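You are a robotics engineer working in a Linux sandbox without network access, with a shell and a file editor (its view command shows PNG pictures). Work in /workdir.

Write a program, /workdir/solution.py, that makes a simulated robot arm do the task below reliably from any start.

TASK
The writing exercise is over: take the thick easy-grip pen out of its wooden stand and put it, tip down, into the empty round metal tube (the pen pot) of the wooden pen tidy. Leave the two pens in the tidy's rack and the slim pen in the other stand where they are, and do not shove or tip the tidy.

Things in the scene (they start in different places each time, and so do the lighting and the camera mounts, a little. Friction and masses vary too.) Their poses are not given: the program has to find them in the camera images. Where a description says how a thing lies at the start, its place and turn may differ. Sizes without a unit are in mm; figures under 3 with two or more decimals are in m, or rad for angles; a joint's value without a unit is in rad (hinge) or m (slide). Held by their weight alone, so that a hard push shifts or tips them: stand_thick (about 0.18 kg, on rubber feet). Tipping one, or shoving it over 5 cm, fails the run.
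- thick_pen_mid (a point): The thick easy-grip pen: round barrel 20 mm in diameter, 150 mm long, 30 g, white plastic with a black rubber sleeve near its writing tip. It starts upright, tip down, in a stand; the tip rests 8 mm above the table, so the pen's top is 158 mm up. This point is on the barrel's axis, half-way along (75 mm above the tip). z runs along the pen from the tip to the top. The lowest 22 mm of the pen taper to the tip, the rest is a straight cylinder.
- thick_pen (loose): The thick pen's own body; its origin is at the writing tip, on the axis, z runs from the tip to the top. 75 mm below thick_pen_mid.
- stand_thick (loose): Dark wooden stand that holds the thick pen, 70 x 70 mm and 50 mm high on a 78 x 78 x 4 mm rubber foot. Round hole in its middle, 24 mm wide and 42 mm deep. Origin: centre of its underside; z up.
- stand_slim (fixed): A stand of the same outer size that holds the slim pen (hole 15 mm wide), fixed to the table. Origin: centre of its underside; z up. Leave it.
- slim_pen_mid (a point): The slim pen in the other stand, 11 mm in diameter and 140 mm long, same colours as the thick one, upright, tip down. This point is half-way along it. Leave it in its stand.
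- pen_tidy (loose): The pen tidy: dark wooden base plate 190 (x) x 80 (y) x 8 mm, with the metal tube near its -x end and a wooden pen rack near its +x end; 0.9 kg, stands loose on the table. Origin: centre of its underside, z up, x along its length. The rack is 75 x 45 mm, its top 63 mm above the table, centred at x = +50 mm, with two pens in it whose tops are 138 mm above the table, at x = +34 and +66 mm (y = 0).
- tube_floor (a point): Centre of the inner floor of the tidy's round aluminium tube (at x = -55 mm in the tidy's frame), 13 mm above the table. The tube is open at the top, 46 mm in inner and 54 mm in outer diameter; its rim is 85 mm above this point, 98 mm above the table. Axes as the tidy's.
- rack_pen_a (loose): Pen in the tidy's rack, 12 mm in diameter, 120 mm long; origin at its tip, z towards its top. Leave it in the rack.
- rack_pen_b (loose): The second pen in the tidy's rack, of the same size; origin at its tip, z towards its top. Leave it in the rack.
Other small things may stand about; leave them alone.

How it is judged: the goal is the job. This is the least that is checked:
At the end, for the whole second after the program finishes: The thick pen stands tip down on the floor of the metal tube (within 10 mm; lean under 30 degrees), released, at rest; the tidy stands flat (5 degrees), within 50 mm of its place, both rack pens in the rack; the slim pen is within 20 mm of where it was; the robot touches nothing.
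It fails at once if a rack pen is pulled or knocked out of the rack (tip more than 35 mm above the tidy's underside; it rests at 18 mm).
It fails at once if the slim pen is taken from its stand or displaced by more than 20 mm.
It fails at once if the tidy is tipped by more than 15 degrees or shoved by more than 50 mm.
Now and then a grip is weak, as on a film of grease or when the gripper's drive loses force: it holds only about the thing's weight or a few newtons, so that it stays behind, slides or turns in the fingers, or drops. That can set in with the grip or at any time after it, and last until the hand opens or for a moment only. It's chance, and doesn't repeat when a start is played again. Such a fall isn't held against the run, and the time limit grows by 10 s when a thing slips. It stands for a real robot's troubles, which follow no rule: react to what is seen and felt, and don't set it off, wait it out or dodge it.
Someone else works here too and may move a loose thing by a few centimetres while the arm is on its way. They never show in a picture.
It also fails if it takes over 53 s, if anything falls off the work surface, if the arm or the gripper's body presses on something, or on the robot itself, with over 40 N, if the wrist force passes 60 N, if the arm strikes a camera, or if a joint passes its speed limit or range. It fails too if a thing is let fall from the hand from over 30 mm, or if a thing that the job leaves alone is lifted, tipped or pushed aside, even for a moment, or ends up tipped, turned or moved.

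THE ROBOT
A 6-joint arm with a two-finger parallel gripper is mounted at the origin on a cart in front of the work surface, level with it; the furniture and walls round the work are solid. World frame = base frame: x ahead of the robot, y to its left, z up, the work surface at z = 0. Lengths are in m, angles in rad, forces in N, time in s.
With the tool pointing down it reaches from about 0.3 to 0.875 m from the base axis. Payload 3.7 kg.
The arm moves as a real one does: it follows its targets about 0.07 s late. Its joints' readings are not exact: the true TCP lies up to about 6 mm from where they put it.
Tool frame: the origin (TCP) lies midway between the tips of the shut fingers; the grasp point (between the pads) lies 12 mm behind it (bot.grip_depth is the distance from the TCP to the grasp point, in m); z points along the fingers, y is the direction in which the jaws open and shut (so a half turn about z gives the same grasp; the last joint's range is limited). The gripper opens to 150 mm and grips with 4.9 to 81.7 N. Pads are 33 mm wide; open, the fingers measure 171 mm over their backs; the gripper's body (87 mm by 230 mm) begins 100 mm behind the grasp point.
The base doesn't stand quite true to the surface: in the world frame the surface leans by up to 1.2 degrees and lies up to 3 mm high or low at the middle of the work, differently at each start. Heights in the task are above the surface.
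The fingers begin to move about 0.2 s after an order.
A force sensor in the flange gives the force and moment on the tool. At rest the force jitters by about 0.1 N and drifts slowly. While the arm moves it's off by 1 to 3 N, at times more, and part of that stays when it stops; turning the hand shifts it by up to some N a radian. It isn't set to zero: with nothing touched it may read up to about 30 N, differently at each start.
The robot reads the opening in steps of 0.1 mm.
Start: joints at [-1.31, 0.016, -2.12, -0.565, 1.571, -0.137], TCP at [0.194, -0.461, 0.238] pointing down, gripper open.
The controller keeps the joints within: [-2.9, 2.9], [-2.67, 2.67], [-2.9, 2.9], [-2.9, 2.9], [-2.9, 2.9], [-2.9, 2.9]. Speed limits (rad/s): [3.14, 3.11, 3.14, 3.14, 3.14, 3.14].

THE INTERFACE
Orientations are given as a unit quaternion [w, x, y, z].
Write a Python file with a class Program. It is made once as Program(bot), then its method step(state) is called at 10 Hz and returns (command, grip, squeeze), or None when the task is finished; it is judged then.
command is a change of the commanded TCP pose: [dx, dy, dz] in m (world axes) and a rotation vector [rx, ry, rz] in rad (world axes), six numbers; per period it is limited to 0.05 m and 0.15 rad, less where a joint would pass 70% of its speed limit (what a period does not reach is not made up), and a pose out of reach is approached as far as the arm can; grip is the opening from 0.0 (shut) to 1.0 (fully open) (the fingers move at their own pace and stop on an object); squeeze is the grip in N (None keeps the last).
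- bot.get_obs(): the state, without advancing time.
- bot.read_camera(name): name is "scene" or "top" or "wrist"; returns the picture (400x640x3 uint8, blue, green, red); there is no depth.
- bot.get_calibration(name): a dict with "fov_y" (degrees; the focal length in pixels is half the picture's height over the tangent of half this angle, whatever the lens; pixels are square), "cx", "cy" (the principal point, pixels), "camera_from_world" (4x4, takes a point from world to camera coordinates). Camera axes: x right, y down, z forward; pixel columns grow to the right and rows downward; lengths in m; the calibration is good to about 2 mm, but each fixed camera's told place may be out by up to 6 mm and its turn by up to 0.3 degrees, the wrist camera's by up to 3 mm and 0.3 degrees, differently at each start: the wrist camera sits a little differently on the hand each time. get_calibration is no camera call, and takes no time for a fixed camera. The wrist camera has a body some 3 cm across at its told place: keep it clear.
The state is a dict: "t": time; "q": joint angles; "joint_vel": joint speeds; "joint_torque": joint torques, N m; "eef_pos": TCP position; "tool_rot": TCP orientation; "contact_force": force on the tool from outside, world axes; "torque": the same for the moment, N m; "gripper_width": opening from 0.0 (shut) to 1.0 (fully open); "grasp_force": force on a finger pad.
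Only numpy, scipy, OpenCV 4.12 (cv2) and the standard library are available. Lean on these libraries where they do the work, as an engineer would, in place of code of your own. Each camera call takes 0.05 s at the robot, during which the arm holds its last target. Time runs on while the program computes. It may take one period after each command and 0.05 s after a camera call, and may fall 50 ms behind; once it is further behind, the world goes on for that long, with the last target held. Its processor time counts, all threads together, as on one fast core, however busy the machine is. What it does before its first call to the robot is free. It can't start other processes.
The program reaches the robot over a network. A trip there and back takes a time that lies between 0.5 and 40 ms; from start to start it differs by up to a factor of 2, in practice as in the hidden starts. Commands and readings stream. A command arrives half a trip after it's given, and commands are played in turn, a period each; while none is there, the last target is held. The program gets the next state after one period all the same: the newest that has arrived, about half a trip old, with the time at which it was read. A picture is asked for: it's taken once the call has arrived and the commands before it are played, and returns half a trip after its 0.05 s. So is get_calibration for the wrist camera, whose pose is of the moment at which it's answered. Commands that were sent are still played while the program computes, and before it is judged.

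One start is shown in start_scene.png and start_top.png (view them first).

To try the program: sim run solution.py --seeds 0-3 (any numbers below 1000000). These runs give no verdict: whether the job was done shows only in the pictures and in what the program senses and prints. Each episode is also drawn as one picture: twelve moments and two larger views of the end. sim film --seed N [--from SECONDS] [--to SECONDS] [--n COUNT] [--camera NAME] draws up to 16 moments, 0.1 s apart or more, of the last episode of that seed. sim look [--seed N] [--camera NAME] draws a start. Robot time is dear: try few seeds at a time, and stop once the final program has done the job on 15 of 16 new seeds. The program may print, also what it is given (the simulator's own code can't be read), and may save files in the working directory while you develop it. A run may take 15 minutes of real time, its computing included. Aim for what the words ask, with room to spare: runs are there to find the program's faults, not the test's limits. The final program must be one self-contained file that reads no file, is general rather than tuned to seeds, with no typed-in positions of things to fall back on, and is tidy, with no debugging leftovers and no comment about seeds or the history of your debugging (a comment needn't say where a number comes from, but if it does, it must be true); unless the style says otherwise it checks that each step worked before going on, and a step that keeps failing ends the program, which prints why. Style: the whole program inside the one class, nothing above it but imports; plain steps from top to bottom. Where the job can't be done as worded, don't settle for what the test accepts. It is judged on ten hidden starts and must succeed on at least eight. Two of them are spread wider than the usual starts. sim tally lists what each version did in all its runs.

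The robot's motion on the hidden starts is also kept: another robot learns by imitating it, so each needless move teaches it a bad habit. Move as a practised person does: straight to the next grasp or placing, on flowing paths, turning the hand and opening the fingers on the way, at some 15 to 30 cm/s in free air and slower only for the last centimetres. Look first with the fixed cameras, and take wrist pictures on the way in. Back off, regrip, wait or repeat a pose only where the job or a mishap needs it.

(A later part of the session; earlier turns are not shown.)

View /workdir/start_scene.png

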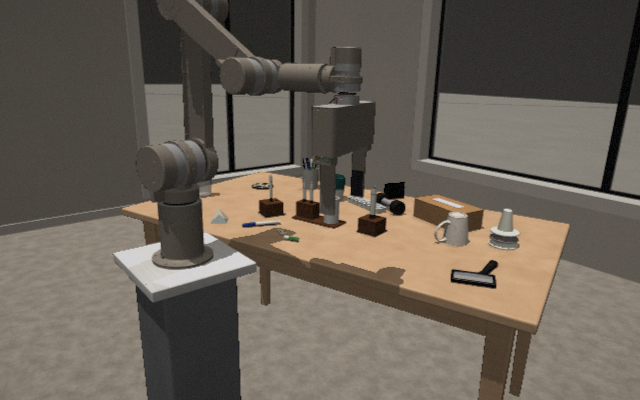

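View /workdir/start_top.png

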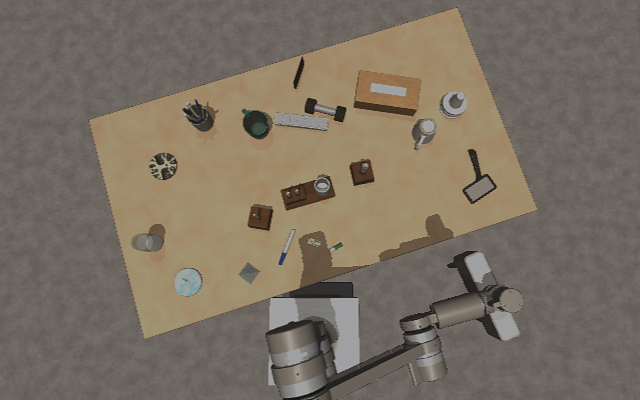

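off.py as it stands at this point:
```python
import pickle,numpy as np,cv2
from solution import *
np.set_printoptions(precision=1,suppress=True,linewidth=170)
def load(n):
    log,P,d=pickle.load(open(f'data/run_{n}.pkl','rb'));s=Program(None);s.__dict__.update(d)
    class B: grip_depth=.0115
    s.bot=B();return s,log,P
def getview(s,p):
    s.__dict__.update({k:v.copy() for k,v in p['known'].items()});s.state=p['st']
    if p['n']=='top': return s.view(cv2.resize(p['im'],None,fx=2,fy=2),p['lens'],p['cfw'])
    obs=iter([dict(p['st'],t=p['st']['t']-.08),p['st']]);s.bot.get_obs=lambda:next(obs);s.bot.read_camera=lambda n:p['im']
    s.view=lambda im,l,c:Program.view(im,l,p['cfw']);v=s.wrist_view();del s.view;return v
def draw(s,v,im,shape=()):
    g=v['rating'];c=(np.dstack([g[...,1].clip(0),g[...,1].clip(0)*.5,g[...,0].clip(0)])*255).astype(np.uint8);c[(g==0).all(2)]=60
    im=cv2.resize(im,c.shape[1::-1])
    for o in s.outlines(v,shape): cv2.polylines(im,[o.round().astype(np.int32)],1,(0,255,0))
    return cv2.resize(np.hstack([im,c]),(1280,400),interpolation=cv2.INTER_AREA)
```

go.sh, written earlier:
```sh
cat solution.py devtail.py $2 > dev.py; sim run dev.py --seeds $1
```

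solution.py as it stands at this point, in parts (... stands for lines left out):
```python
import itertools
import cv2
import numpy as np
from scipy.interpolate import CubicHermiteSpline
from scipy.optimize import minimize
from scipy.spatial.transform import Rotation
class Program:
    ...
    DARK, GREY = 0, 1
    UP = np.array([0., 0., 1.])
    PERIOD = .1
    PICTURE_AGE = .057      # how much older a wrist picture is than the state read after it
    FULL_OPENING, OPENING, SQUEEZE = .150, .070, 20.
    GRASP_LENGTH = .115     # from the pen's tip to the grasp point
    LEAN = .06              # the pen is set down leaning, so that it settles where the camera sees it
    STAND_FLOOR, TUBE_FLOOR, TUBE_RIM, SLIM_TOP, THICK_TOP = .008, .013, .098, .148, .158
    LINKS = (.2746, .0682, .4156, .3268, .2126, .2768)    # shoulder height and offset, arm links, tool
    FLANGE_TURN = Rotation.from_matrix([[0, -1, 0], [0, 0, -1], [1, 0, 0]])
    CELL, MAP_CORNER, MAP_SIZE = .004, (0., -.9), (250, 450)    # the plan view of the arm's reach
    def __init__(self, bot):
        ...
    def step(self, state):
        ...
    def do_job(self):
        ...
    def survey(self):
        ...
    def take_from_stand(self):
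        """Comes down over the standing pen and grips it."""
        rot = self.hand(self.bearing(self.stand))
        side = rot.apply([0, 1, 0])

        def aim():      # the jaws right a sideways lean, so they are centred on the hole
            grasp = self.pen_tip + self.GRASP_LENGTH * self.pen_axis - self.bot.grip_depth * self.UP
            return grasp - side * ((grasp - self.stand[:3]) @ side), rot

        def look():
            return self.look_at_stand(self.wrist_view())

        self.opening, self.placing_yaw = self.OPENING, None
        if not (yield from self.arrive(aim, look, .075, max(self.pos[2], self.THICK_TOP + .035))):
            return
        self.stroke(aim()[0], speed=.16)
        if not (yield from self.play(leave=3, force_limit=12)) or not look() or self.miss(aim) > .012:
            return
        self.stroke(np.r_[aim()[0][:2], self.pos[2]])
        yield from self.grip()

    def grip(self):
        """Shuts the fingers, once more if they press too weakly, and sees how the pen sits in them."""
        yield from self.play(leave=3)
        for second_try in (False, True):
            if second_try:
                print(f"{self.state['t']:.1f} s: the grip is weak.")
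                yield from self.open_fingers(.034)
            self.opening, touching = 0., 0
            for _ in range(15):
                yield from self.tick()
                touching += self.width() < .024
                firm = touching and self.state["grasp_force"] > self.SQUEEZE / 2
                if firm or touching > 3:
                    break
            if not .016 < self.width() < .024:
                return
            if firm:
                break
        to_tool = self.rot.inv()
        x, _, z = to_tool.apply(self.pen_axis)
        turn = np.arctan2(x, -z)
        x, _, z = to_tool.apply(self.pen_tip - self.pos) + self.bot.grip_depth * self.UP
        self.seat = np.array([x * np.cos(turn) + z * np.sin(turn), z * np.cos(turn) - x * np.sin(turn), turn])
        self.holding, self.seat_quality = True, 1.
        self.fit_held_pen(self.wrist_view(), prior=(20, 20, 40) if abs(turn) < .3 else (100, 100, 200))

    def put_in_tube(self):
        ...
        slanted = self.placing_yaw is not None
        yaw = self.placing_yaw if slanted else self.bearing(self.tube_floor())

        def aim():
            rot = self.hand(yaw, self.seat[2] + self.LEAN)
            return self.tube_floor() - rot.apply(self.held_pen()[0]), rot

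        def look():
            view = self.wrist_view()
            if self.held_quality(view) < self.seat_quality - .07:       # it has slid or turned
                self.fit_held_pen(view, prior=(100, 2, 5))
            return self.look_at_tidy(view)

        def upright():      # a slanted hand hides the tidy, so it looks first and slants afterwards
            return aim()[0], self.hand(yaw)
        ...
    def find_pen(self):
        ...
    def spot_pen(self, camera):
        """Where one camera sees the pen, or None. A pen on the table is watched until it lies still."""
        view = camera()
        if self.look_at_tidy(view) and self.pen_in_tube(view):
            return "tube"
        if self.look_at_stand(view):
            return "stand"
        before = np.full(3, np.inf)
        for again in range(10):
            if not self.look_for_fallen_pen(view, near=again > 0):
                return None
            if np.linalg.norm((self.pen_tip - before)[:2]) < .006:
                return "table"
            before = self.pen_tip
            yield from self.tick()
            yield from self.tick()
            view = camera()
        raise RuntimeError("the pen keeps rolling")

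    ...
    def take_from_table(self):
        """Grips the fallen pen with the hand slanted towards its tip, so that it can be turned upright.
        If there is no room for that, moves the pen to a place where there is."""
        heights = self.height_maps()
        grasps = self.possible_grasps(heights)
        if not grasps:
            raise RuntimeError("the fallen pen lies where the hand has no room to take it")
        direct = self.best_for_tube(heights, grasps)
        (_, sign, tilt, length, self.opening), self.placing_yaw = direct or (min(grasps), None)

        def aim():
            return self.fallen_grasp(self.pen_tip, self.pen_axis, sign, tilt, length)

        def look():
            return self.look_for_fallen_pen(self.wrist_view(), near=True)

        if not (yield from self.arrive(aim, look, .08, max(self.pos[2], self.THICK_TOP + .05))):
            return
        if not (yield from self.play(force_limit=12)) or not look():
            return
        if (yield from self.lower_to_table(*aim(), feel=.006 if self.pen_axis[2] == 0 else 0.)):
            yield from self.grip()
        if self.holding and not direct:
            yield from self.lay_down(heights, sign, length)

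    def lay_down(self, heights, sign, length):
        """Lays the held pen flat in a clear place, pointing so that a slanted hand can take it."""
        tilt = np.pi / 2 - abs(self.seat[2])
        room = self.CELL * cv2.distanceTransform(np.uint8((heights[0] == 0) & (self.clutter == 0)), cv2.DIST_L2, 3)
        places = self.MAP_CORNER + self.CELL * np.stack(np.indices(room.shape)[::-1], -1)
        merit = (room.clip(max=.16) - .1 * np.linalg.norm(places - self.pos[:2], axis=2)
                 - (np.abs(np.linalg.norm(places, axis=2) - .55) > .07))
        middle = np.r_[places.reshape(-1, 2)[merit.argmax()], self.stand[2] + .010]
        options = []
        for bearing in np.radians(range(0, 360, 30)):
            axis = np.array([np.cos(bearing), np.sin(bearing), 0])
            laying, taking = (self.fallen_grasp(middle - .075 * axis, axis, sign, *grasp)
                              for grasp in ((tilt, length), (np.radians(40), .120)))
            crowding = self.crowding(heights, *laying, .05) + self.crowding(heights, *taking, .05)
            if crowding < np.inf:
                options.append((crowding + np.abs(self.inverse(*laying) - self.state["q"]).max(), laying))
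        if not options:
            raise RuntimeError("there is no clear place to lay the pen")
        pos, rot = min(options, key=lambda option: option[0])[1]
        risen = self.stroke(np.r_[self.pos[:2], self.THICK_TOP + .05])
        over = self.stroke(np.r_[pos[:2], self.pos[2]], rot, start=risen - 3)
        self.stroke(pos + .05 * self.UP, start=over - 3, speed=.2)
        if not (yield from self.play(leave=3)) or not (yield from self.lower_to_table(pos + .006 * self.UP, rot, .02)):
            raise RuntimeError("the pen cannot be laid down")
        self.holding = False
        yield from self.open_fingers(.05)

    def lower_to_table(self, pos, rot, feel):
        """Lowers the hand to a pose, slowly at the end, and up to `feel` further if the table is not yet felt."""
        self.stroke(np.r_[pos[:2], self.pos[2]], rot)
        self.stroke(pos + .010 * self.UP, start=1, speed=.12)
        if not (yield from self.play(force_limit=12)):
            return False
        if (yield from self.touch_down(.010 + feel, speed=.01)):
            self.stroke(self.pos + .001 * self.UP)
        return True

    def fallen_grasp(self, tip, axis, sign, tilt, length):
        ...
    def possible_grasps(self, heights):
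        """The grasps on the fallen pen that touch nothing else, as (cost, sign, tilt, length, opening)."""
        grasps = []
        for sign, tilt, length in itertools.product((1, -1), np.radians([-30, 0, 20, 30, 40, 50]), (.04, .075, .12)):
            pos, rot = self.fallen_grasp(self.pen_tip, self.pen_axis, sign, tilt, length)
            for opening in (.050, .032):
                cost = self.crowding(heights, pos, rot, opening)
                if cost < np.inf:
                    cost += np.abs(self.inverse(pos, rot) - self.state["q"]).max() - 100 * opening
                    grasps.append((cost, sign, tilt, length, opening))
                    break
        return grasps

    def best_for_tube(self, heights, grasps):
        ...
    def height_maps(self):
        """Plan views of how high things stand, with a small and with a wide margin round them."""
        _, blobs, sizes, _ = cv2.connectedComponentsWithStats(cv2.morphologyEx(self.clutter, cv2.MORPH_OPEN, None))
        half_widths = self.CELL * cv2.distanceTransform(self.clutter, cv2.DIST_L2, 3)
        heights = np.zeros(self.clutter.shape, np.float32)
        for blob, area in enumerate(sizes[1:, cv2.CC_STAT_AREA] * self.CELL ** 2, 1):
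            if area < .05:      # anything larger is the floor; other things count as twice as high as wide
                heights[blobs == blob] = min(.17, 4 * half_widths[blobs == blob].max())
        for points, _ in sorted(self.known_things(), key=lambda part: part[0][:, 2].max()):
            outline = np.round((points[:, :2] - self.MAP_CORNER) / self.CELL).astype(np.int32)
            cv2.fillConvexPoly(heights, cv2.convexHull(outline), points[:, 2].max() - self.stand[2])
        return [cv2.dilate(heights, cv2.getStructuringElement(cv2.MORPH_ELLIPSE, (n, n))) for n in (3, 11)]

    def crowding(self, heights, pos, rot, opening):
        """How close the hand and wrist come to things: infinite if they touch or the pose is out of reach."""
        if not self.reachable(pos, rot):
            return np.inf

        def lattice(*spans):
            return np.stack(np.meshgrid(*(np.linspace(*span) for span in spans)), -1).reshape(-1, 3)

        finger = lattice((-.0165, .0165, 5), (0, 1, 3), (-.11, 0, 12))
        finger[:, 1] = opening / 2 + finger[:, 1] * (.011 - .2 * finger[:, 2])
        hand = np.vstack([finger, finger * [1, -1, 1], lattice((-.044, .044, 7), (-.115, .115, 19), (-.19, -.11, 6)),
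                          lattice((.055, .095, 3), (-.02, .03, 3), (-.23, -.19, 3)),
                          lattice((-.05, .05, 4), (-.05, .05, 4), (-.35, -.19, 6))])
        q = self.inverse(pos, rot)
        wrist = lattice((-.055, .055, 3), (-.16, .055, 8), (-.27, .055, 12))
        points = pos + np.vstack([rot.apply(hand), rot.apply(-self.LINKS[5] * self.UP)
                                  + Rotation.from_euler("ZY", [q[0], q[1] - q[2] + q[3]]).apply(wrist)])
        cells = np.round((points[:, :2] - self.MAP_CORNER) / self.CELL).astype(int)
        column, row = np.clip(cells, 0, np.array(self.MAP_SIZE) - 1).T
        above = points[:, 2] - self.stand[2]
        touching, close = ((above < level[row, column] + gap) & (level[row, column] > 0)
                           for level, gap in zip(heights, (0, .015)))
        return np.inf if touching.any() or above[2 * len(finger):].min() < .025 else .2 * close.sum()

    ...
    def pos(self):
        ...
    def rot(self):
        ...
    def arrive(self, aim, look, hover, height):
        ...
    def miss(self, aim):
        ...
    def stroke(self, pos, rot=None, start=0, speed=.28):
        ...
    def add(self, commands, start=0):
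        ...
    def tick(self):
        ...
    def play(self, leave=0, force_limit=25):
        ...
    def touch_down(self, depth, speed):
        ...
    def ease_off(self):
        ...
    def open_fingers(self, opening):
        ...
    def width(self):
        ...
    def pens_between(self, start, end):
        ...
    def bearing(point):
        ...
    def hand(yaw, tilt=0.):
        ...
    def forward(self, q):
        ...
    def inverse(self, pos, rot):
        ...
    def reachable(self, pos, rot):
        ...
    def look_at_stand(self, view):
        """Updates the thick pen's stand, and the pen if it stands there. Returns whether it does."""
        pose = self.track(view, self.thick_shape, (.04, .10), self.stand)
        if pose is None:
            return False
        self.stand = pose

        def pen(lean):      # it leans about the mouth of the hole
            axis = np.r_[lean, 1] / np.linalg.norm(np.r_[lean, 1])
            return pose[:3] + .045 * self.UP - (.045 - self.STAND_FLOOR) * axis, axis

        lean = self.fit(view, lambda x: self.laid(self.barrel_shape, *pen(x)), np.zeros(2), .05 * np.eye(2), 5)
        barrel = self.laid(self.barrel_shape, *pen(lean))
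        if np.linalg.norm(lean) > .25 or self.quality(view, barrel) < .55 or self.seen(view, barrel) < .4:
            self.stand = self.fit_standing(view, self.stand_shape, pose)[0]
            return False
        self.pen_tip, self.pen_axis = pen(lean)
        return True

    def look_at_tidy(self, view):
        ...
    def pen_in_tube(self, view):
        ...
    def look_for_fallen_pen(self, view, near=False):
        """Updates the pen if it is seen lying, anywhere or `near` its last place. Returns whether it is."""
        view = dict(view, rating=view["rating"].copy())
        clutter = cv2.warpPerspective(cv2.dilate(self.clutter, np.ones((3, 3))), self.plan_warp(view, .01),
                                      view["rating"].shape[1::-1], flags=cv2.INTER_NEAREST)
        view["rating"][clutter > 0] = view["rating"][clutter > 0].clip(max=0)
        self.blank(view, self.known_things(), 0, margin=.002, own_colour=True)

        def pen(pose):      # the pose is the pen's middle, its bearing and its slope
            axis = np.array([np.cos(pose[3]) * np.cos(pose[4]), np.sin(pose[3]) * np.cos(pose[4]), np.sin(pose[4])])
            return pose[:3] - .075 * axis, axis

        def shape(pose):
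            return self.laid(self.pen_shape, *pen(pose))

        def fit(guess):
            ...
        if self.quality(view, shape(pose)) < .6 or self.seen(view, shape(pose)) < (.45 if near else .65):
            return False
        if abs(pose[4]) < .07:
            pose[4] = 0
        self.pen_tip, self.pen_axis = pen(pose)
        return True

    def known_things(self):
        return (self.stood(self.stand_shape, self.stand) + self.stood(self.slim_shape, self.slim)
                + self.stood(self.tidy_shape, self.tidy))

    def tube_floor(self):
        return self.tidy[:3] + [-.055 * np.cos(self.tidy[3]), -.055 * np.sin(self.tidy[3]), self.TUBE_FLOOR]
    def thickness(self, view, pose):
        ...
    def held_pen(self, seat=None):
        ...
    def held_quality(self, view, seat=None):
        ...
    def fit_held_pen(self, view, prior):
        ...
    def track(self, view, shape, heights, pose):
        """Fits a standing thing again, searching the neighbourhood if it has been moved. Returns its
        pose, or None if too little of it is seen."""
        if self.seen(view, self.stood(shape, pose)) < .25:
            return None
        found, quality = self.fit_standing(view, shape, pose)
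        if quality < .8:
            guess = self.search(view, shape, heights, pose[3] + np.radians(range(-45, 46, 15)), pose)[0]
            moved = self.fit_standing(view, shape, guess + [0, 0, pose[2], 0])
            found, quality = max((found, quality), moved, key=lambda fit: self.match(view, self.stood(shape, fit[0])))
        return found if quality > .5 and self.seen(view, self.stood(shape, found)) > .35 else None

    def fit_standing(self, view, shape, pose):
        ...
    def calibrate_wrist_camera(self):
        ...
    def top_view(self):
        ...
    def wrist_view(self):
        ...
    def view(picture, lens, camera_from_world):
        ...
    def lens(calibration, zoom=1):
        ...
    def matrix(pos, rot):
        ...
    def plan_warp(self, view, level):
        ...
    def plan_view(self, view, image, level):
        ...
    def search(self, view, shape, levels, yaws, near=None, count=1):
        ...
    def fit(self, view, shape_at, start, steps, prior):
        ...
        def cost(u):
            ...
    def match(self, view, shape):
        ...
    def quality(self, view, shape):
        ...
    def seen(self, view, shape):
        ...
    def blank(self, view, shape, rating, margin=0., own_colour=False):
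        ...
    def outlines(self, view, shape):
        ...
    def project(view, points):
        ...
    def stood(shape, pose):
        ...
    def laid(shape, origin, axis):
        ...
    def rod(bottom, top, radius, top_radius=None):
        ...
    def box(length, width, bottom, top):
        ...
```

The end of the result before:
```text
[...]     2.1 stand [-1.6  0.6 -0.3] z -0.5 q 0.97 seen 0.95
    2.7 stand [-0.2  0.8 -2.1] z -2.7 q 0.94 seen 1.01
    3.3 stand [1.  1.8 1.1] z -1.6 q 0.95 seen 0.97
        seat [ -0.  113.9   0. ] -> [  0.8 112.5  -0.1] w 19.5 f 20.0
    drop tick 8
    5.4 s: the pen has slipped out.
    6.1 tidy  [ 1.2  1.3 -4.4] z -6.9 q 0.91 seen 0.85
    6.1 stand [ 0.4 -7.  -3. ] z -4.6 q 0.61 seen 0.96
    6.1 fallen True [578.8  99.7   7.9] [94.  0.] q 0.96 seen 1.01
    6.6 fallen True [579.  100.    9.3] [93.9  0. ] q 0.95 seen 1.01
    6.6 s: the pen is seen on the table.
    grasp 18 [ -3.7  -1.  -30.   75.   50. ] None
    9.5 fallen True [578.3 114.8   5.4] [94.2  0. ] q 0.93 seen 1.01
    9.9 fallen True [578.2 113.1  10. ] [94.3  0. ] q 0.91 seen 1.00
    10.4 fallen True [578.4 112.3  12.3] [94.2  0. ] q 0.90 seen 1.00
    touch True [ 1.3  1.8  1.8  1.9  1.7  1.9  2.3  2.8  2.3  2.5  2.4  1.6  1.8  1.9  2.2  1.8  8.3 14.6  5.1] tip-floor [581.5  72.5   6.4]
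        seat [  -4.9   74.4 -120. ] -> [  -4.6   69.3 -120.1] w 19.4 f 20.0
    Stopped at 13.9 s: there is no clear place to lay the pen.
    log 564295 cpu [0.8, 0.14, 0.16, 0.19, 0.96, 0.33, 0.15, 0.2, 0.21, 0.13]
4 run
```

```bash
cd /workdir; python3 - <<'E'
s=open('solution.py').read()
def rep(a,b):
    global s
    assert s.count(a)==1,a
    s=s.replace(a,b)
def between(a,b,new):
    global s
    i=s.index(a);j=s.index(b,i);s=s[:i]+new+s[j:]
between('''
        def pen(pose):      # the pose is''','''    def known_things''','''
        def pen(pose):      # x and y of its middle, its bearing and its slope; its lower end is on the table
            x, y, bearing, slope = pose
            axis = np.array([np.cos(bearing) * np.cos(slope), np.sin(bearing) * np.cos(slope), np.sin(slope)])
            z = self.table_level(pose) + max(.010, .075 * abs(axis[2]) + .004)
            return np.array([x, y, z]) - .075 * axis, axis

        def shape(pose):
            return self.laid(self.pen_shape, *pen(pose))

        def best_fit(guesses, freedoms):
            steps = np.diag([.005, .005, .08, .15])[:freedoms]
            fits = [self.fit(view, shape, np.array(guess), steps, 2) for guess in guesses]
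            return max(fits, key=lambda fit: self.match(view, shape(fit))[0])

        middle = self.pen_tip + .075 * self.pen_axis
        pose = best_fit([(*middle[:2], self.bearing(self.pen_axis), 0)], 3) if near else None
        if not near or self.quality(view, shape(pose)) < .8:
            flat = self.laid(self.pen_shape, np.array([-.075, 0, 0]), np.array([1., 0, 0]))
            guesses = self.search(view, flat, [self.stand[2] + .010] * 2, np.radians(range(0, 360, 10)),
                                  near=middle if near else None, count=2)
            pose = best_fit([(x, y, yaw, 0) for x, y, _, yaw in guesses], 3)
        tip, axis = pen(pose)
        if any(self.distance(tip + length * axis, part) < -.002 for length in np.linspace(0, .15, 11)
               for part in self.known_things()):    # it may be propped up
            pose = best_fit([(*pose[:3], slope) for slope in (-.35, 0, .35)], 4)
        if self.quality(view, shape(pose)) < .6 or self.seen(view, shape(pose)) < (.45 if near else .65):
            return False
        self.pen_tip, self.pen_axis = pen(pose)
        return True

    def table_level(self, place):
        """The table's height, judged from the stand and the tidy."""
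        poses = np.array([self.stand, self.tidy])
        return np.average(poses[:, 2], weights=1 / (np.linalg.norm(poses[:, :2] - place[:2], axis=1) + .01))

    @staticmethod
    def distance(point, part):
        """From a point to a part's outline, seen from above; negative inside."""
        return -cv2.pointPolygonTest(cv2.convexHull(part[0][:, :2].astype(np.float32)), point[:2].tolist(), True)

''')
between('''    def lay_down''','''        risen = self.stroke(np.r_[self.pos[:2], self.THICK_TOP + .05])''','''    def lay_down(self, heights, sign, length):
        """Lays the held pen flat in a clear place, pointing so that a slanted hand can take it."""
        room = self.CELL * cv2.distanceTransform(np.uint8((heights[0] == 0) & (self.clutter == 0)), cv2.DIST_L2, 3)
        places = self.MAP_CORNER + self.CELL * np.stack(np.indices(room.shape)[::-1], -1)
        merit = (room.clip(max=.15) - .1 * np.linalg.norm(places - self.pos[:2], axis=2)
                 - (np.abs(np.linalg.norm(places, axis=2) - .55) > .1))
        options = []
        for _ in range(4):
            place = places.reshape(-1, 2)[merit.argmax()]
            merit[np.linalg.norm(places - place, axis=2) < .08] = -np.inf
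            for bearing in np.radians(range(0, 360, 30)):
                axis = np.array([np.cos(bearing), np.sin(bearing), 0])
                tip = np.r_[place, self.table_level(place) + .010] - .075 * axis
                laying = self.fallen_grasp(tip, axis, sign, np.pi / 2 - abs(self.seat[2]), length)
                taking = min(self.crowding(heights, *self.fallen_grasp(tip, axis, side, np.radians(40), .12), .05)
                             for side in (1, -1))
                crowding = self.crowding(heights, *laying, .05) + taking
                if crowding < np.inf:
                    options.append((crowding + np.abs(self.inverse(*laying) - self.state["q"]).max(), laying))
        if not options:
            raise RuntimeError("there is no clear place to lay the pen")
        pos, rot = min(options, key=lambda option: option[0])[1]
''')
rep("lower_to_table(pos + .006 * self.UP, rot, .02)","lower_to_table(pos, rot, feel=.012)")
rep('''        if (yield from self.lower_to_table(*aim(), feel=.006 if self.pen_axis[2] == 0 else 0.)):
            yield from self.grip()
''','''        flat = abs(self.pen_axis[2]) < .15
        if (yield from self.lower_to_table(*aim(), feel=.010 if flat else 0.)):
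            yield from self.grip(prior=(1000, 30, 5000) if flat else (100, 30, 200))
''')
rep("self.stroke(pos + .010 * self.UP, start=1, speed=.12)","self.stroke(pos + .012 * self.UP, start=1, speed=.12)")
rep("self.touch_down(.010 + feel","self.touch_down(.012 + feel")
rep("def grip(self):","def grip(self, prior):")
rep('''and sees how the pen sits in them."""''','''and sees how the pen sits in them.
        `prior` is how firmly its expected seat is trusted."""''')
rep("prior=(20, 20, 40) if abs(turn) < .3 else (100, 100, 200))","prior)")
rep("        yield from self.grip()\n","        yield from self.grip(prior=(20, 20, 40))\n")
rep("        above = points[:, 2] - self.stand[2]\n","        above = points[:, 2] - self.table_level(pos)\n")
rep("points[:, 2].max() - self.stand[2])","points[:, 2].max() - self.table_level(points[0]))")
rep("- 100 * opening\n","- 100 * opening - 5 * min(tilt, 0)\n")
open('solution.py','w').write(s)
E
cat > t6.py <<'E'
from off import *
for n in ('475066','511024','564295'):
    s,log,P=load(n)
    for i,p in enumerate(P[7:-5],7):
        v=getview(s,p)
        if not s.holding and s.pen_axis[2]<.5 and s.look_for_fallen_pen(v,near=True): print(n,i,(s.pen_tip+.12*s.pen_axis)*1e3,np.degrees([s.bearing(s.pen_axis),s.pen_axis[2]]))
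s,log,P=load('564295');getview(s,P[-2]);s.sent_pos=s.state['eef_pos'];s.sent_rot=Rotation.from_quat(s.state['tool_rot'],scalar_first=True)
print(s.seat)
g=s.lay_down(s.height_maps(),-1,.075);next(g);print(s.pos*1e3,np.degrees(s.inverse(s.pos,s.rot)))
E
python3 t6.py;  sh go.sh 16-19 drop.py | grep -v "thickness"
```

```text
475066 7 [602.2 122.2   8.3] [99.  0.]
475066 8 [603.7 121.3   8.3] [99.4  0. ]
475066 9 [603.7 120.9   8.3] [99.4  0. ]
511024 8 [ 343.6 -331.7    2.3] [-121.9    0. ]
511024 9 [ 343.3 -329.7    2.4] [-121.7    0. ]
511024 10 [ 343.7 -329.5    2.4] [-121.9    0. ]
511024 11 [ 343.4 -329.9    2.4] [-121.9    0. ]
511024 12 [ 343.9 -329.3    2.4] [-121.8    0. ]
564295 7 [578.5  99.3   5.1] [93.9  0. ]
564295 8 [578.  115.6   5. ] [94.4  0. ]
564295 9 [578.2 115.7   5. ] [94.4  0. ]
564295 10 [578.2 116.1   5. ] [94.3  0. ]
[-0.   0.1 -2.1]
[ 446.9 -167.    53.8] [ -45.5   27.  -140.5  -68.7  118.9   72.2]
seed 16: ran (16.44 s, 0.42 s of it while the program computed)
  peaks (forces smoothed over 0.04 s; joint_speed as a share of its limit): {'wrist_N': 3.13, 'joint_speed': 0.25}
  printed:
    2.0 stand [-1.5  0.7 -0.7] z -0.9 q 0.97 seen 0.95
    2.6 stand [-0.1  0.5 -0.5] z -1.4 q 0.94 seen 1.01
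    3.2 stand [0.9 1.7 1.2] z -0.2 q 0.94 seen 0.97
        seat [ -0.  113.8   0.3] -> [  0.8 112.7   0. ] w 19.5 f 20.0
    drop tick 7
    5.2 s: the pen has slipped out.
    5.9 tidy  [ 0.1  3.4 -8.1] z -10.6 q 0.91 seen 0.85
    5.9 stand [ 0.8 -5.1 -2.5] z -2.7 q 0.66 seen 0.97
    5.9 s: the pen is seen in the stand.
    7.3 stand [-1.5  4.1 -0.7] z -3.4 q 0.54 seen 0.99
    7.9 stand [ -0.3   4.3 -13.1] z -16.5 q 0.56 seen 0.96
        seat [  1.2 126.1   5.3] -> [  4.2 120.6   7.2] w 19.5 f 19.9
    10.6 tidy  [ 2.3 -5.4  5.3] z -5.2 q 0.92 seen 0.74
    11.2 tidy  [ 1.1 -0.6  4.9] z -0.4 q 0.87 seen 0.57
    12.2 tidy  [-0.4  2.3  1.1] z 0.8 q 0.91 seen 0.47
    touch False [3.2 5.5 5.4 4.8 4.1 4.7 4.8 5.1 4.5 4.6 5.2] tip-floor [  0.2  -0.5 -11.5]
    14.4 tidy  [ 0.4  0.5 -0.4] z 0.4 q 0.87 seen 0.51
    14.4 s: the pen is seen in the tube.
    log 564295 cpu [0.7, 0.15, 0.14, 0.15, 0.55, 0.32, 0.27, 0.15, 0.19, 0.19, 0.18]
seed 17: ran (10.62 s, 0.4 s of it while the program computed)
  peaks (forces smoothed over 0.04 s; joint_speed as a share of its limit): {'wrist_N': 3.09, 'joint_speed': 0.27}
  printed:
    3.0 stand [ 9.  -9.7  2.9] z 1.0 q 0.98 seen 0.95
    3.5 stand [-0.4  0.3  2.4] z 3.3 q 0.96 seen 1.01
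    4.1 stand [0.1 1.9 1.7] z 5.0 q 0.99 seen 0.97
        seat [  0.  113.3  -0.7] -> [  0.9 112.8  -0.9] w 19.5 f 20.0
    drop tick 20
    7.5 s: the pen has slipped out.
    8.2 tidy  [ 4.5 -8.5 -4.8] z -5.7 q 0.96 seen 1.00
    8.2 stand not seen 0.00
    8.2 fallen True [ 382.8 -218.5    6.5] [-116.4    0. ] q 0.91 seen 0.86
    8.5 fallen True [ 382.8 -218.5    6.5] [-116.4    0. ] q 0.93 seen 0.96
    8.5 s: the pen is seen on the table.
    Stopped at 8.5 s: the fallen pen lies where the hand has no room to take it.
    log 567080 cpu [1.06, 0.17, 0.2, 0.21, 0.49, 0.3]
seed 18: ran (28.1 s, 0.82 s of it while the program computed)
  peaks (forces smoothed over 0.04 s; joint_speed as a share of its limit): {'wrist_N': 26.67, 'joint_speed': 0.33}
  printed:
    3.1 stand [ -2.7 -11.9   3.7] z 0.3 q 0.95 seen 0.97
    3.8 stand [1.7 1.1 1.7] z 2.0 q 0.95 seen 1.00
    4.4 stand [-1.5 -0.1 -1.1] z 0.9 q 0.97 seen 0.99
        seat [ -0.  116.1  -1. ] -> [  0.2 114.4  -1.2] w 19.5 f 20.0
    drop tick 8
    6.7 s: the pen has slipped out.
    7.3 tidy  not seen 0.29
    7.3 stand [-0.3  1.5 -2.6] z -1.8 q 0.70 seen 0.75
    7.3 fallen True [554.9  17.2   9.4] [-100.    0.] q 0.97 seen 1.01
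    7.8 fallen True [554.9  17.2   9.4] [-100.1    0. ] q 0.96 seen 1.00
    7.8 s: the pen is seen on the table.
    grasp 26 [ -1.7  -1.   20.  120.   50. ] 45
    10.5 fallen True [555.7  17.2   9.4] [-100.    0.] q 0.98 seen 1.00
    11.0 fallen True [555.7  17.9   9.4] [-100.    0.] q 0.98 seen 0.99
    touch True [-0.7 -0.2 -0.4 -0.2  0.4 -0.3 -0.6 -0.9 -0.6  0.2  0.4  0.3  0.   3.1 16.2 22.   3.9] tip-floor [556.6  21.4   5.7]
    16.4 tidy  not seen 0.01
    16.8 tidy  not seen 0.36
    17.2 tidy  [ -5.4 -11.   -2.2] z -1.7 q 0.94 seen 0.65
    17.7 tidy  [ 0.4  0.7 -1.5] z -3.2 q 0.94 seen 0.67
    touch True [ 3.9  4.6  5.1  5.3 13.1 17.6  7.4] tip-floor [ 1.3 -1.5  6.2]
    24.0 tidy  [0.2 0.2 1.2] z -2.0 q 0.95 seen 0.89
    24.0 stand not seen 0.00
    24.0 fallen False [555.7  17.9   9.4] [-100.    0.] q 0.00 seen 0.00
    26.0 tidy  [ 5.4  9.  -5.6] z -7.6 q 0.83 seen 0.98
    26.0 s: the pen is seen in the tube.
    log 639109 cpu [0.79, 0.15, 0.2, 0.13, 0.95, 0.4, 0.13, 0.14, 0.17, 0.22, 0.17, 0.64, 0.19]
seed 19: ran (22.32 s, 0.66 s of it while the program computed)
  peaks (forces smoothed over 0.04 s; joint_speed as a share of its limit): {'wrist_N': 18.55, 'joint_speed': 0.36}
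  printed:
    1.6 stand [-5.3 -8.6 -7.6] z -10.0 q 0.94 seen 0.93
    2.2 stand [-0.9 -1.4 -0.5] z -10.5 q 0.93 seen 0.88
    2.9 stand [ 0.3 -0.2  3.2] z -7.3 q 0.98 seen 0.91
        seat [  0.  111.8  -0.5] -> [ -0.6 110.2  -0.9] w 19.5 f 20.0
    drop tick 11
    5.3 s: the pen has slipped out.
    6.0 tidy  not seen 0.00
    6.0 stand [ 1.4 -5.6  2.1] z -5.2 q 0.90 seen 0.59
    6.0 fallen True [473.5  96.4   5.4] [104.8   0. ] q 0.98 seen 1.01
    6.4 fallen True [472.4  96.4   5.4] [104.9   0. ] q 0.98 seen 1.01
    6.4 s: the pen is seen on the table.
    grasp 18 [ -3.9   1.   50.  120.   50. ] 165
    9.1 fallen True [475.2  94.3   5.4] [105.5   0. ] q 0.88 seen 0.99
    9.5 fallen True [475.9  90.2   5.4] [105.6   0. ] q 0.93 seen 1.01
    touch True [ 6.8  7.6  7.3  7.5  7.7  8.   8.3  8.  13.8 17.7  8.2] tip-floor [479.1  81.   14.1]
    14.3 tidy  [-2.  -7.  -6.8] z -9.9 q 0.89 seen 0.43
    14.7 tidy  [ 4.4 -5.4  1. ] z -8.9 q 0.79 seen 0.92
    touch True [ 5.   5.9  6.   5.9  6.3  5.4 20.4 23.  11.1] tip-floor [0.5 0.1 0.4]
    20.3 tidy  [ 1.4 -2.1  3.7] z -5.3 q 0.85 seen 0.90
    20.3 s: the pen is seen in the tube.
    log 558032 cpu [0.83, 0.12, 0.14, 0.17, 0.54, 0.88, 0.12, 0.16, 0.16, 0.33, 0.18]
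seed 16 drawn, picture: /workdir/pics/film_37_16.png
seed 17 drawn, picture: /workdir/pics/film_37_17.png
seed 18 drawn, picture: /workdir/pics/film_37_18.png
seed 19 drawn, picture: /workdir/pics/film_37_19.png
4 run
```

```bash
cd /workdir; python3 -c "
from off import *
I=[]
for n,ids in(('564295',(6,8,9,-5)),('567080',(-6,))):
  s,log,P=load(n)
  for i in ids:
    v=getview(s,P[i]);im=P[i]['im'].copy()
    I.append(draw(s,v,im,s.known_things()+s.laid(s.pen_shape,s.pen_tip,s.pen_axis))[:,:640])
s,log,P=load('639109');v=getview(s,P[-7]);I.append(draw(s,v,P[-7]['im'],s.known_things())[:,:640])
cv2.imwrite('m.png',np.vstack([np.hstack(I[i:i+2]) for i in (0,2,4)]))
for n in ('567080',):
  s,log,P=load(n);getview(s,P[-6]);H=s.height_maps()
  for tilt in (-30,0,20,40):
    for L in (.04,.075,.12):
      p,r=s.fallen_grasp(s.pen_tip,s.pen_axis,1,np.radians(tilt),L);print(tilt,L,s.reachable(p,r),s.crowding(H,p,r,.032),np.degrees(s.inverse(p,r)),p[2]-s.stand[2])
"
```

View /workdir/m.png

View /workdir/pics/film_37_16.png

```text
-30 0.04 True inf [ -11.6   37.9 -140.7  -80.3   61.1  107. ] -0.00024036006321344946
-30 0.075 True inf [ -15.8   39.9 -143.1  -86.9   60.6  102.3] -0.00024036006321344946
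-30 0.12 True inf [ -21.4   43.  -145.4  -95.5   60.1   95.8] -0.00024036006321344946
0 0.04 True inf [ -28.2   38.9 -147.3  -96.2   90.    88.2] -0.008490360063213447
0 0.075 True inf [ -32.8   39.  -147.8  -96.8   90.    83.7] -0.008490360063213447
0 0.12 True inf [ -38.6   38.9 -147.8  -96.7   90.    77.8] -0.008490360063213447
20 0.04 True inf [ -40.    37.1 -147.5  -89.7  109.4   75.6] -0.002847027698339914
20 0.075 True inf [ -44.4   35.6 -146.6  -85.8  109.    71. ] -0.002847027698339914
20 0.12 True inf [ -49.8   33.9 -144.7  -80.5  108.3   65.3] -0.002847027698339914
40 0.04 True inf [ -49.8   35.5 -143.3  -70.4  126.2   60.6] 0.0021156354966144495
40 0.075 True inf [ -53.8   33.6 -140.8  -63.3  124.8   56. ] 0.0021156354966144495
40 0.12 True inf [ -58.6   32.1 -137.   -55.   123.    50.7] 0.0021156354966144495
```

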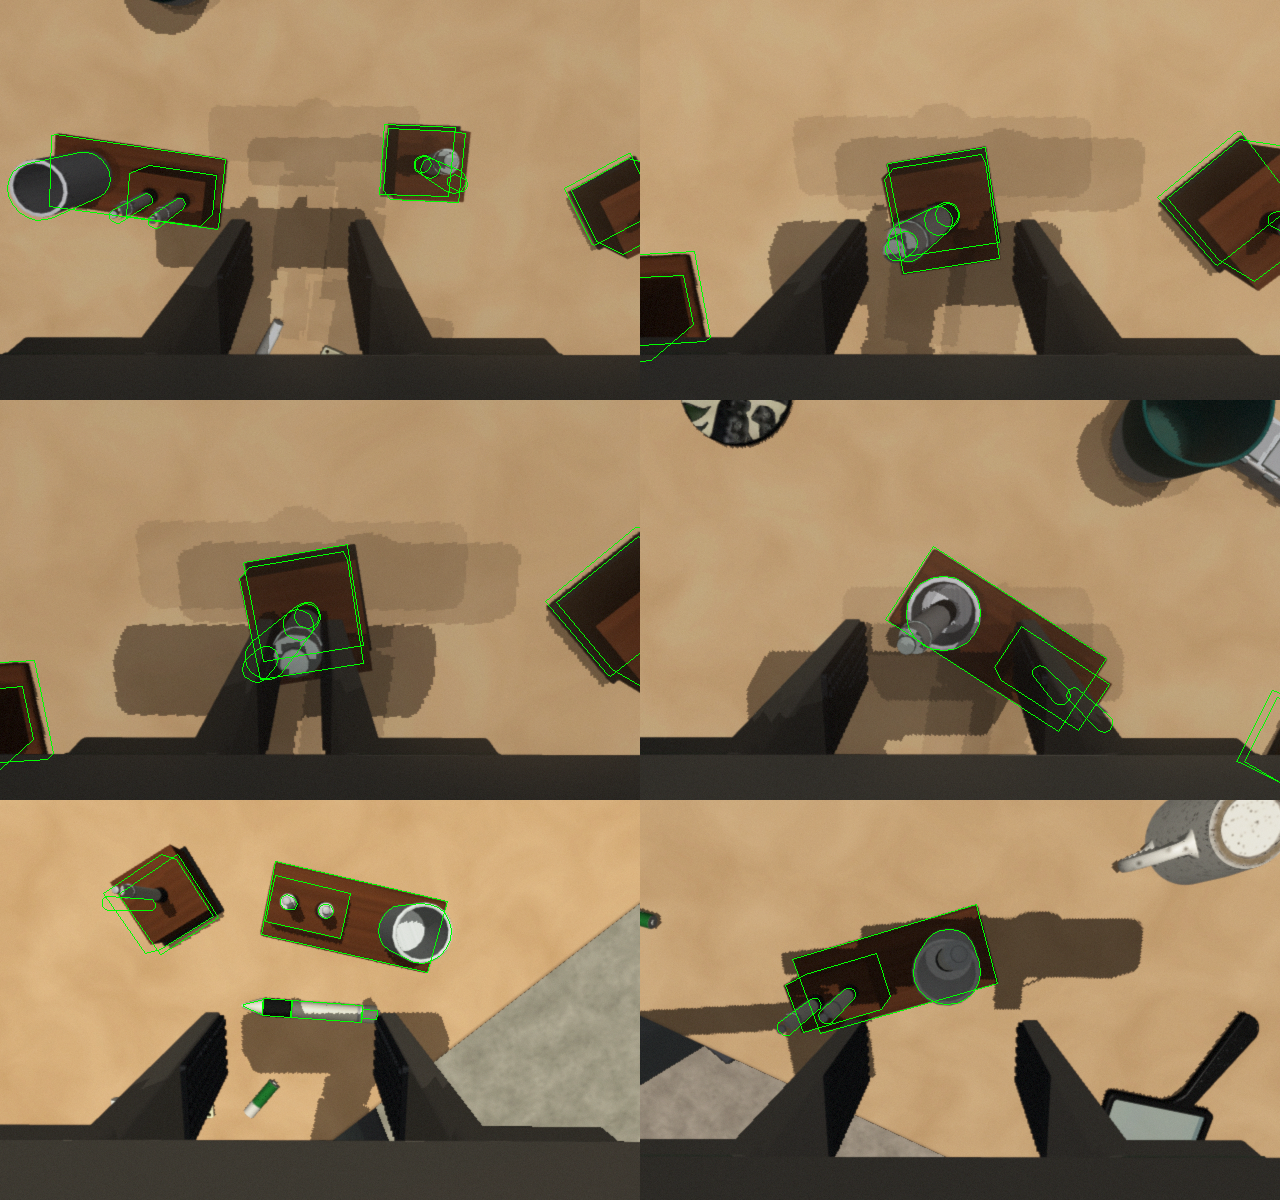

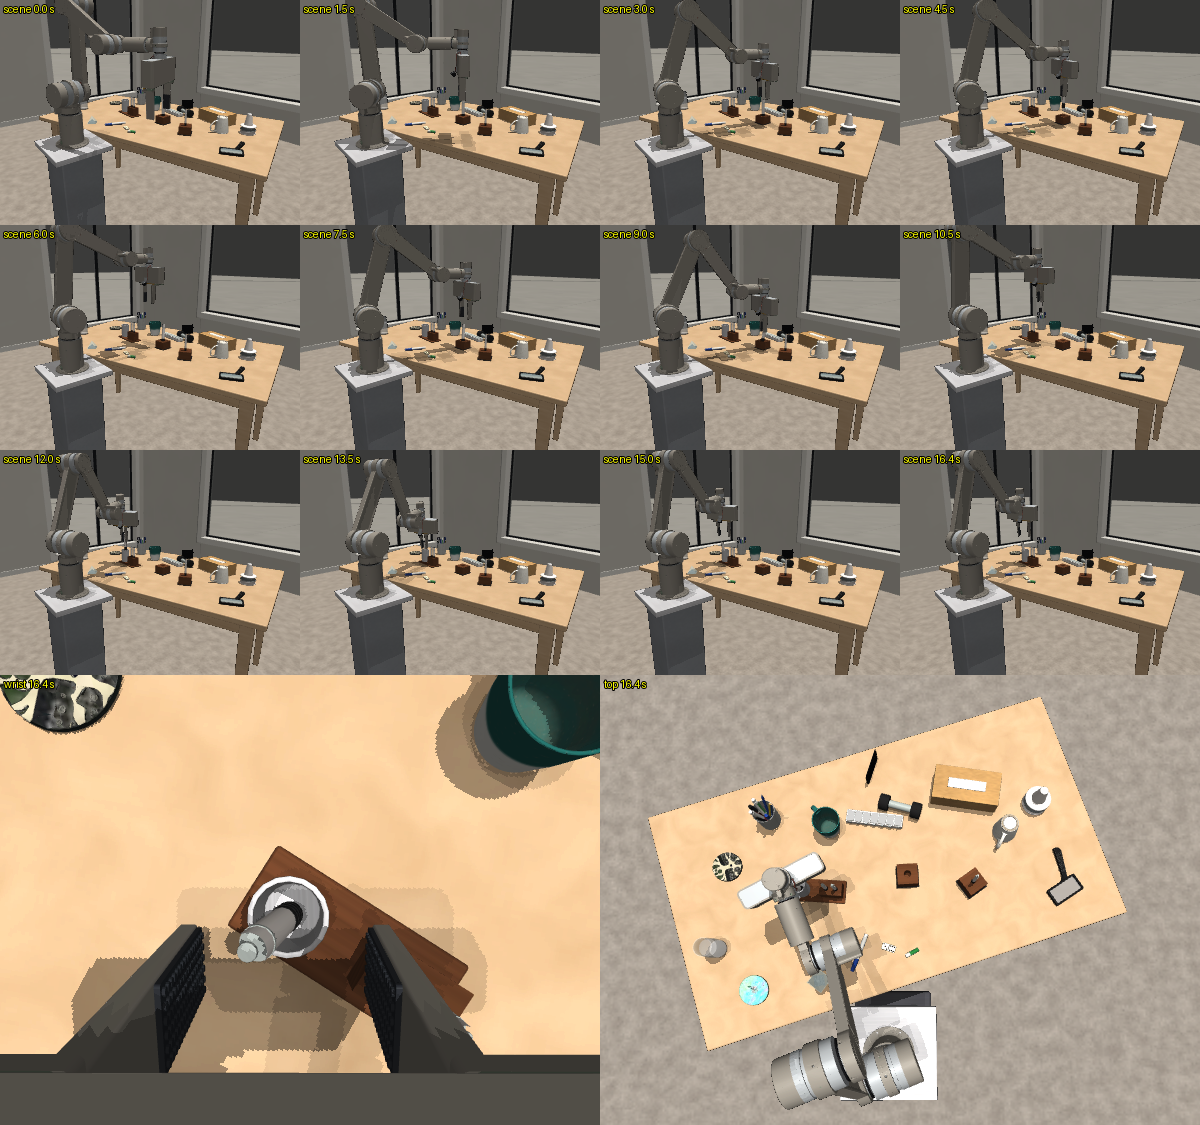

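```bash
cd /workdir; python3 - <<'E'
s=open('solution.py').read()
def rep(a,b):
    global s
    assert s.count(a)==1,a
    s=s.replace(a,b)
rep('''        pose = self.track(view, self.thick_shape, (.04, .10), self.stand)
''','''        rating = view["rating"].copy()
        rating[rating[..., self.GREY] > np.abs(rating[..., self.DARK]) - .5] = 0      # the pen may hide any part
        pose = self.track(dict(view, rating=rating), self.stand_shape, (.04, .10), self.stand)
''')
rep('''            self.stand = self.fit_standing(view, self.stand_shape, pose)[0]
''','')
rep('''        lean = self.fit(view, lambda x: self.laid(self.barrel_shape, *pen(x)), np.zeros(2), .05 * np.eye(2), 5)
''','''        lean = self.fit(view, lambda x: self.laid(self.barrel_shape, *pen(x)), np.zeros(2), .07 * np.eye(2), 5)
''')
rep("np.linalg.norm(lean) > .25","np.linalg.norm(lean) > .3")
rep("self.opening, self.placing_yaw = self.OPENING, None","self.opening, self.placing_yaw = self.OPENING + .1 * abs(self.pen_axis @ side), None")
rep("np.radians([-30, 0, 20, 30, 40, 50])","np.radians([-50, -25, 0, 20, 30, 40, 50])")
rep('''        before = np.full(3, np.inf)
''','''        slim = self.track(view, self.slim_shape, (.04, .10), self.slim)
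        self.slim = self.slim if slim is None else slim
        before = np.full(3, np.inf)
''')
rep("pose)) < .25:","pose)) < .15:")
rep("found)) > .35 else","found)) > .25 else")
rep('''        def look():
            view = self.wrist_view()
''','''        sightings = []

        def look():     # the pen and fingers may hide the tidy in the end, so an earlier sighting counts
            view = self.wrist_view()
''')
rep('''            return self.look_at_tidy(view)

''','''            sightings.append(self.look_at_tidy(view))
            return any(sightings)

''')
open('solution.py','w').write(s)
E
cat > t7.py <<'E'
from off import *
import glob,time
rng=np.random.default_rng(1);bad=0;N=0;ts=[]
for f in sorted(glob.glob('data/run_*.pkl')):
    n=f[9:-4]
    try:
        s,log,P=load(n)
        if 'known' not in P[2] or len(P)<9: continue
    except: continue
    out=[]
    for i in range(2,9):
        if P[i]['n']!='wrist' or i==5: continue
        v=getview(s,P[i]);key='stand' if i<5 else 'tidy';look=s.look_at_stand if i<5 else s.look_at_tidy
        ok=look(v);ok=look(v);ref=getattr(s,key).copy();e=[]
        if not ok: out.append('%d:NO'%i);continue
        for k in range(3):
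            a=rng.uniform(0,6.28);r=rng.uniform(.015,.055);setattr(s,key,ref+[r*np.cos(a),r*np.sin(a),0,rng.uniform(-.35,.35)]);t=time.process_time()
            ok=look(v);ts.append(time.process_time()-t);x=getattr(s,key)
            p=(lambda x:x[:2]) if i<5 else (lambda x:x[:2]-.055*np.array([np.cos(x[3]),np.sin(x[3])]))
            e.append(np.linalg.norm(p(x)-p(ref))*1e3 if ok else -1)
        out.append('%d:z%3.0f '%(i,ref[2]*1e3)+','.join('%.0f'%x for x in e))
    print(n,' | '.join(out))
print(np.mean(ts),max(ts))
s,log,P=load('564295');I=[]
for i in (3,8,10,11):
    v=getview(s,P[i]);(s.look_at_stand if i<9 else s.look_at_tidy)(v);I.append(draw(s,v,P[i]['im'],s.known_things()+s.laid(s.barrel_shape,s.pen_tip,s.pen_axis)))
cv2.imwrite('m.png',np.vstack(I))
E
OMP_NUM_THREADS=1 python3 t7.py
```

View /workdir/m.png

```text
416230 2:z -5 0,0,0 | 3:z -1 0,0,0 | 4:z -0 0,0,0 | 6:z -6 0,0,0 | 7:z -8 0,1,0 | 8:z -7 0,0,0
436347 2:z -6 0,0,0 | 3:z -4 0,0,0 | 4:z -5 0,2,0 | 6:z -4 0,0,0 | 7:z -4 0,0,0 | 8:z -3 0,0,0
475066 2:z -2 0,0,0 | 3:z -2 0,0,0 | 4:z -1 0,0,0 | 6:z -2 2,1,1 | 7:z -3 0,1,0 | 8:NO
489323 2:z-10 0,0,0 | 3:z -7 0,0,0 | 4:z -5 0,0,0 | 6:z -7 2,1,1 | 7:z-10 0,0,0 | 8:z -8 0,0,1
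511024 2:z-16 1,0,0 | 3:z -9 0,0,0 | 4:z -1 0,0,0 | 6:z -8 0,3,1 | 7:z -9 0,1,0 | 8:z-13 0,0,0
558032 2:z-13 1,0,0 | 3:z-13 0,0,0 | 4:z -8 0,0,0 | 6:NO | 7:NO | 8:NO
564295 2:z -2 0,0,0 | 3:z -1 0,0,0 | 4:z  1 0,0,0 | 6:z-11 1,0,5 | 7:z -8 1,0,2 | 8:NO
567080 2:z -1 0,0,0 | 3:z  2 0,0,0 | 4:z  4 0,0,0 | 6:z -6 0,0,0 | 7:z -6 0,0,0 | 8:z -6 0,0,0
591239 2:z -8 0,0,0 | 3:z -7 0,0,1 | 4:z -7 0,0,0 | 6:z -1 0,0,1 | 7:z -2 0,0,0 | 8:z -4 0,0,0
600346 2:z -0 1,1,1 | 3:z -6 1,0,0 | 4:z -3 0,0,0 | 6:z  1 0,1,0 | 7:z -3 0,0,0 | 8:z -2 0,0,0
608259 2:z-11 0,0,0 | 3:z -9 0,0,0 | 4:z -7 0,0,0 | 6:z -9 0,0,0 | 7:z-11 0,1,0 | 8:z-13 0,0,0
639109 2:z -0 0,1,1 | 3:z  2 0,1,0 | 4:z  3 0,0,0 | 6:NO | 7:NO | 8:NO
0.12579954354166684 0.3872874819999996
```

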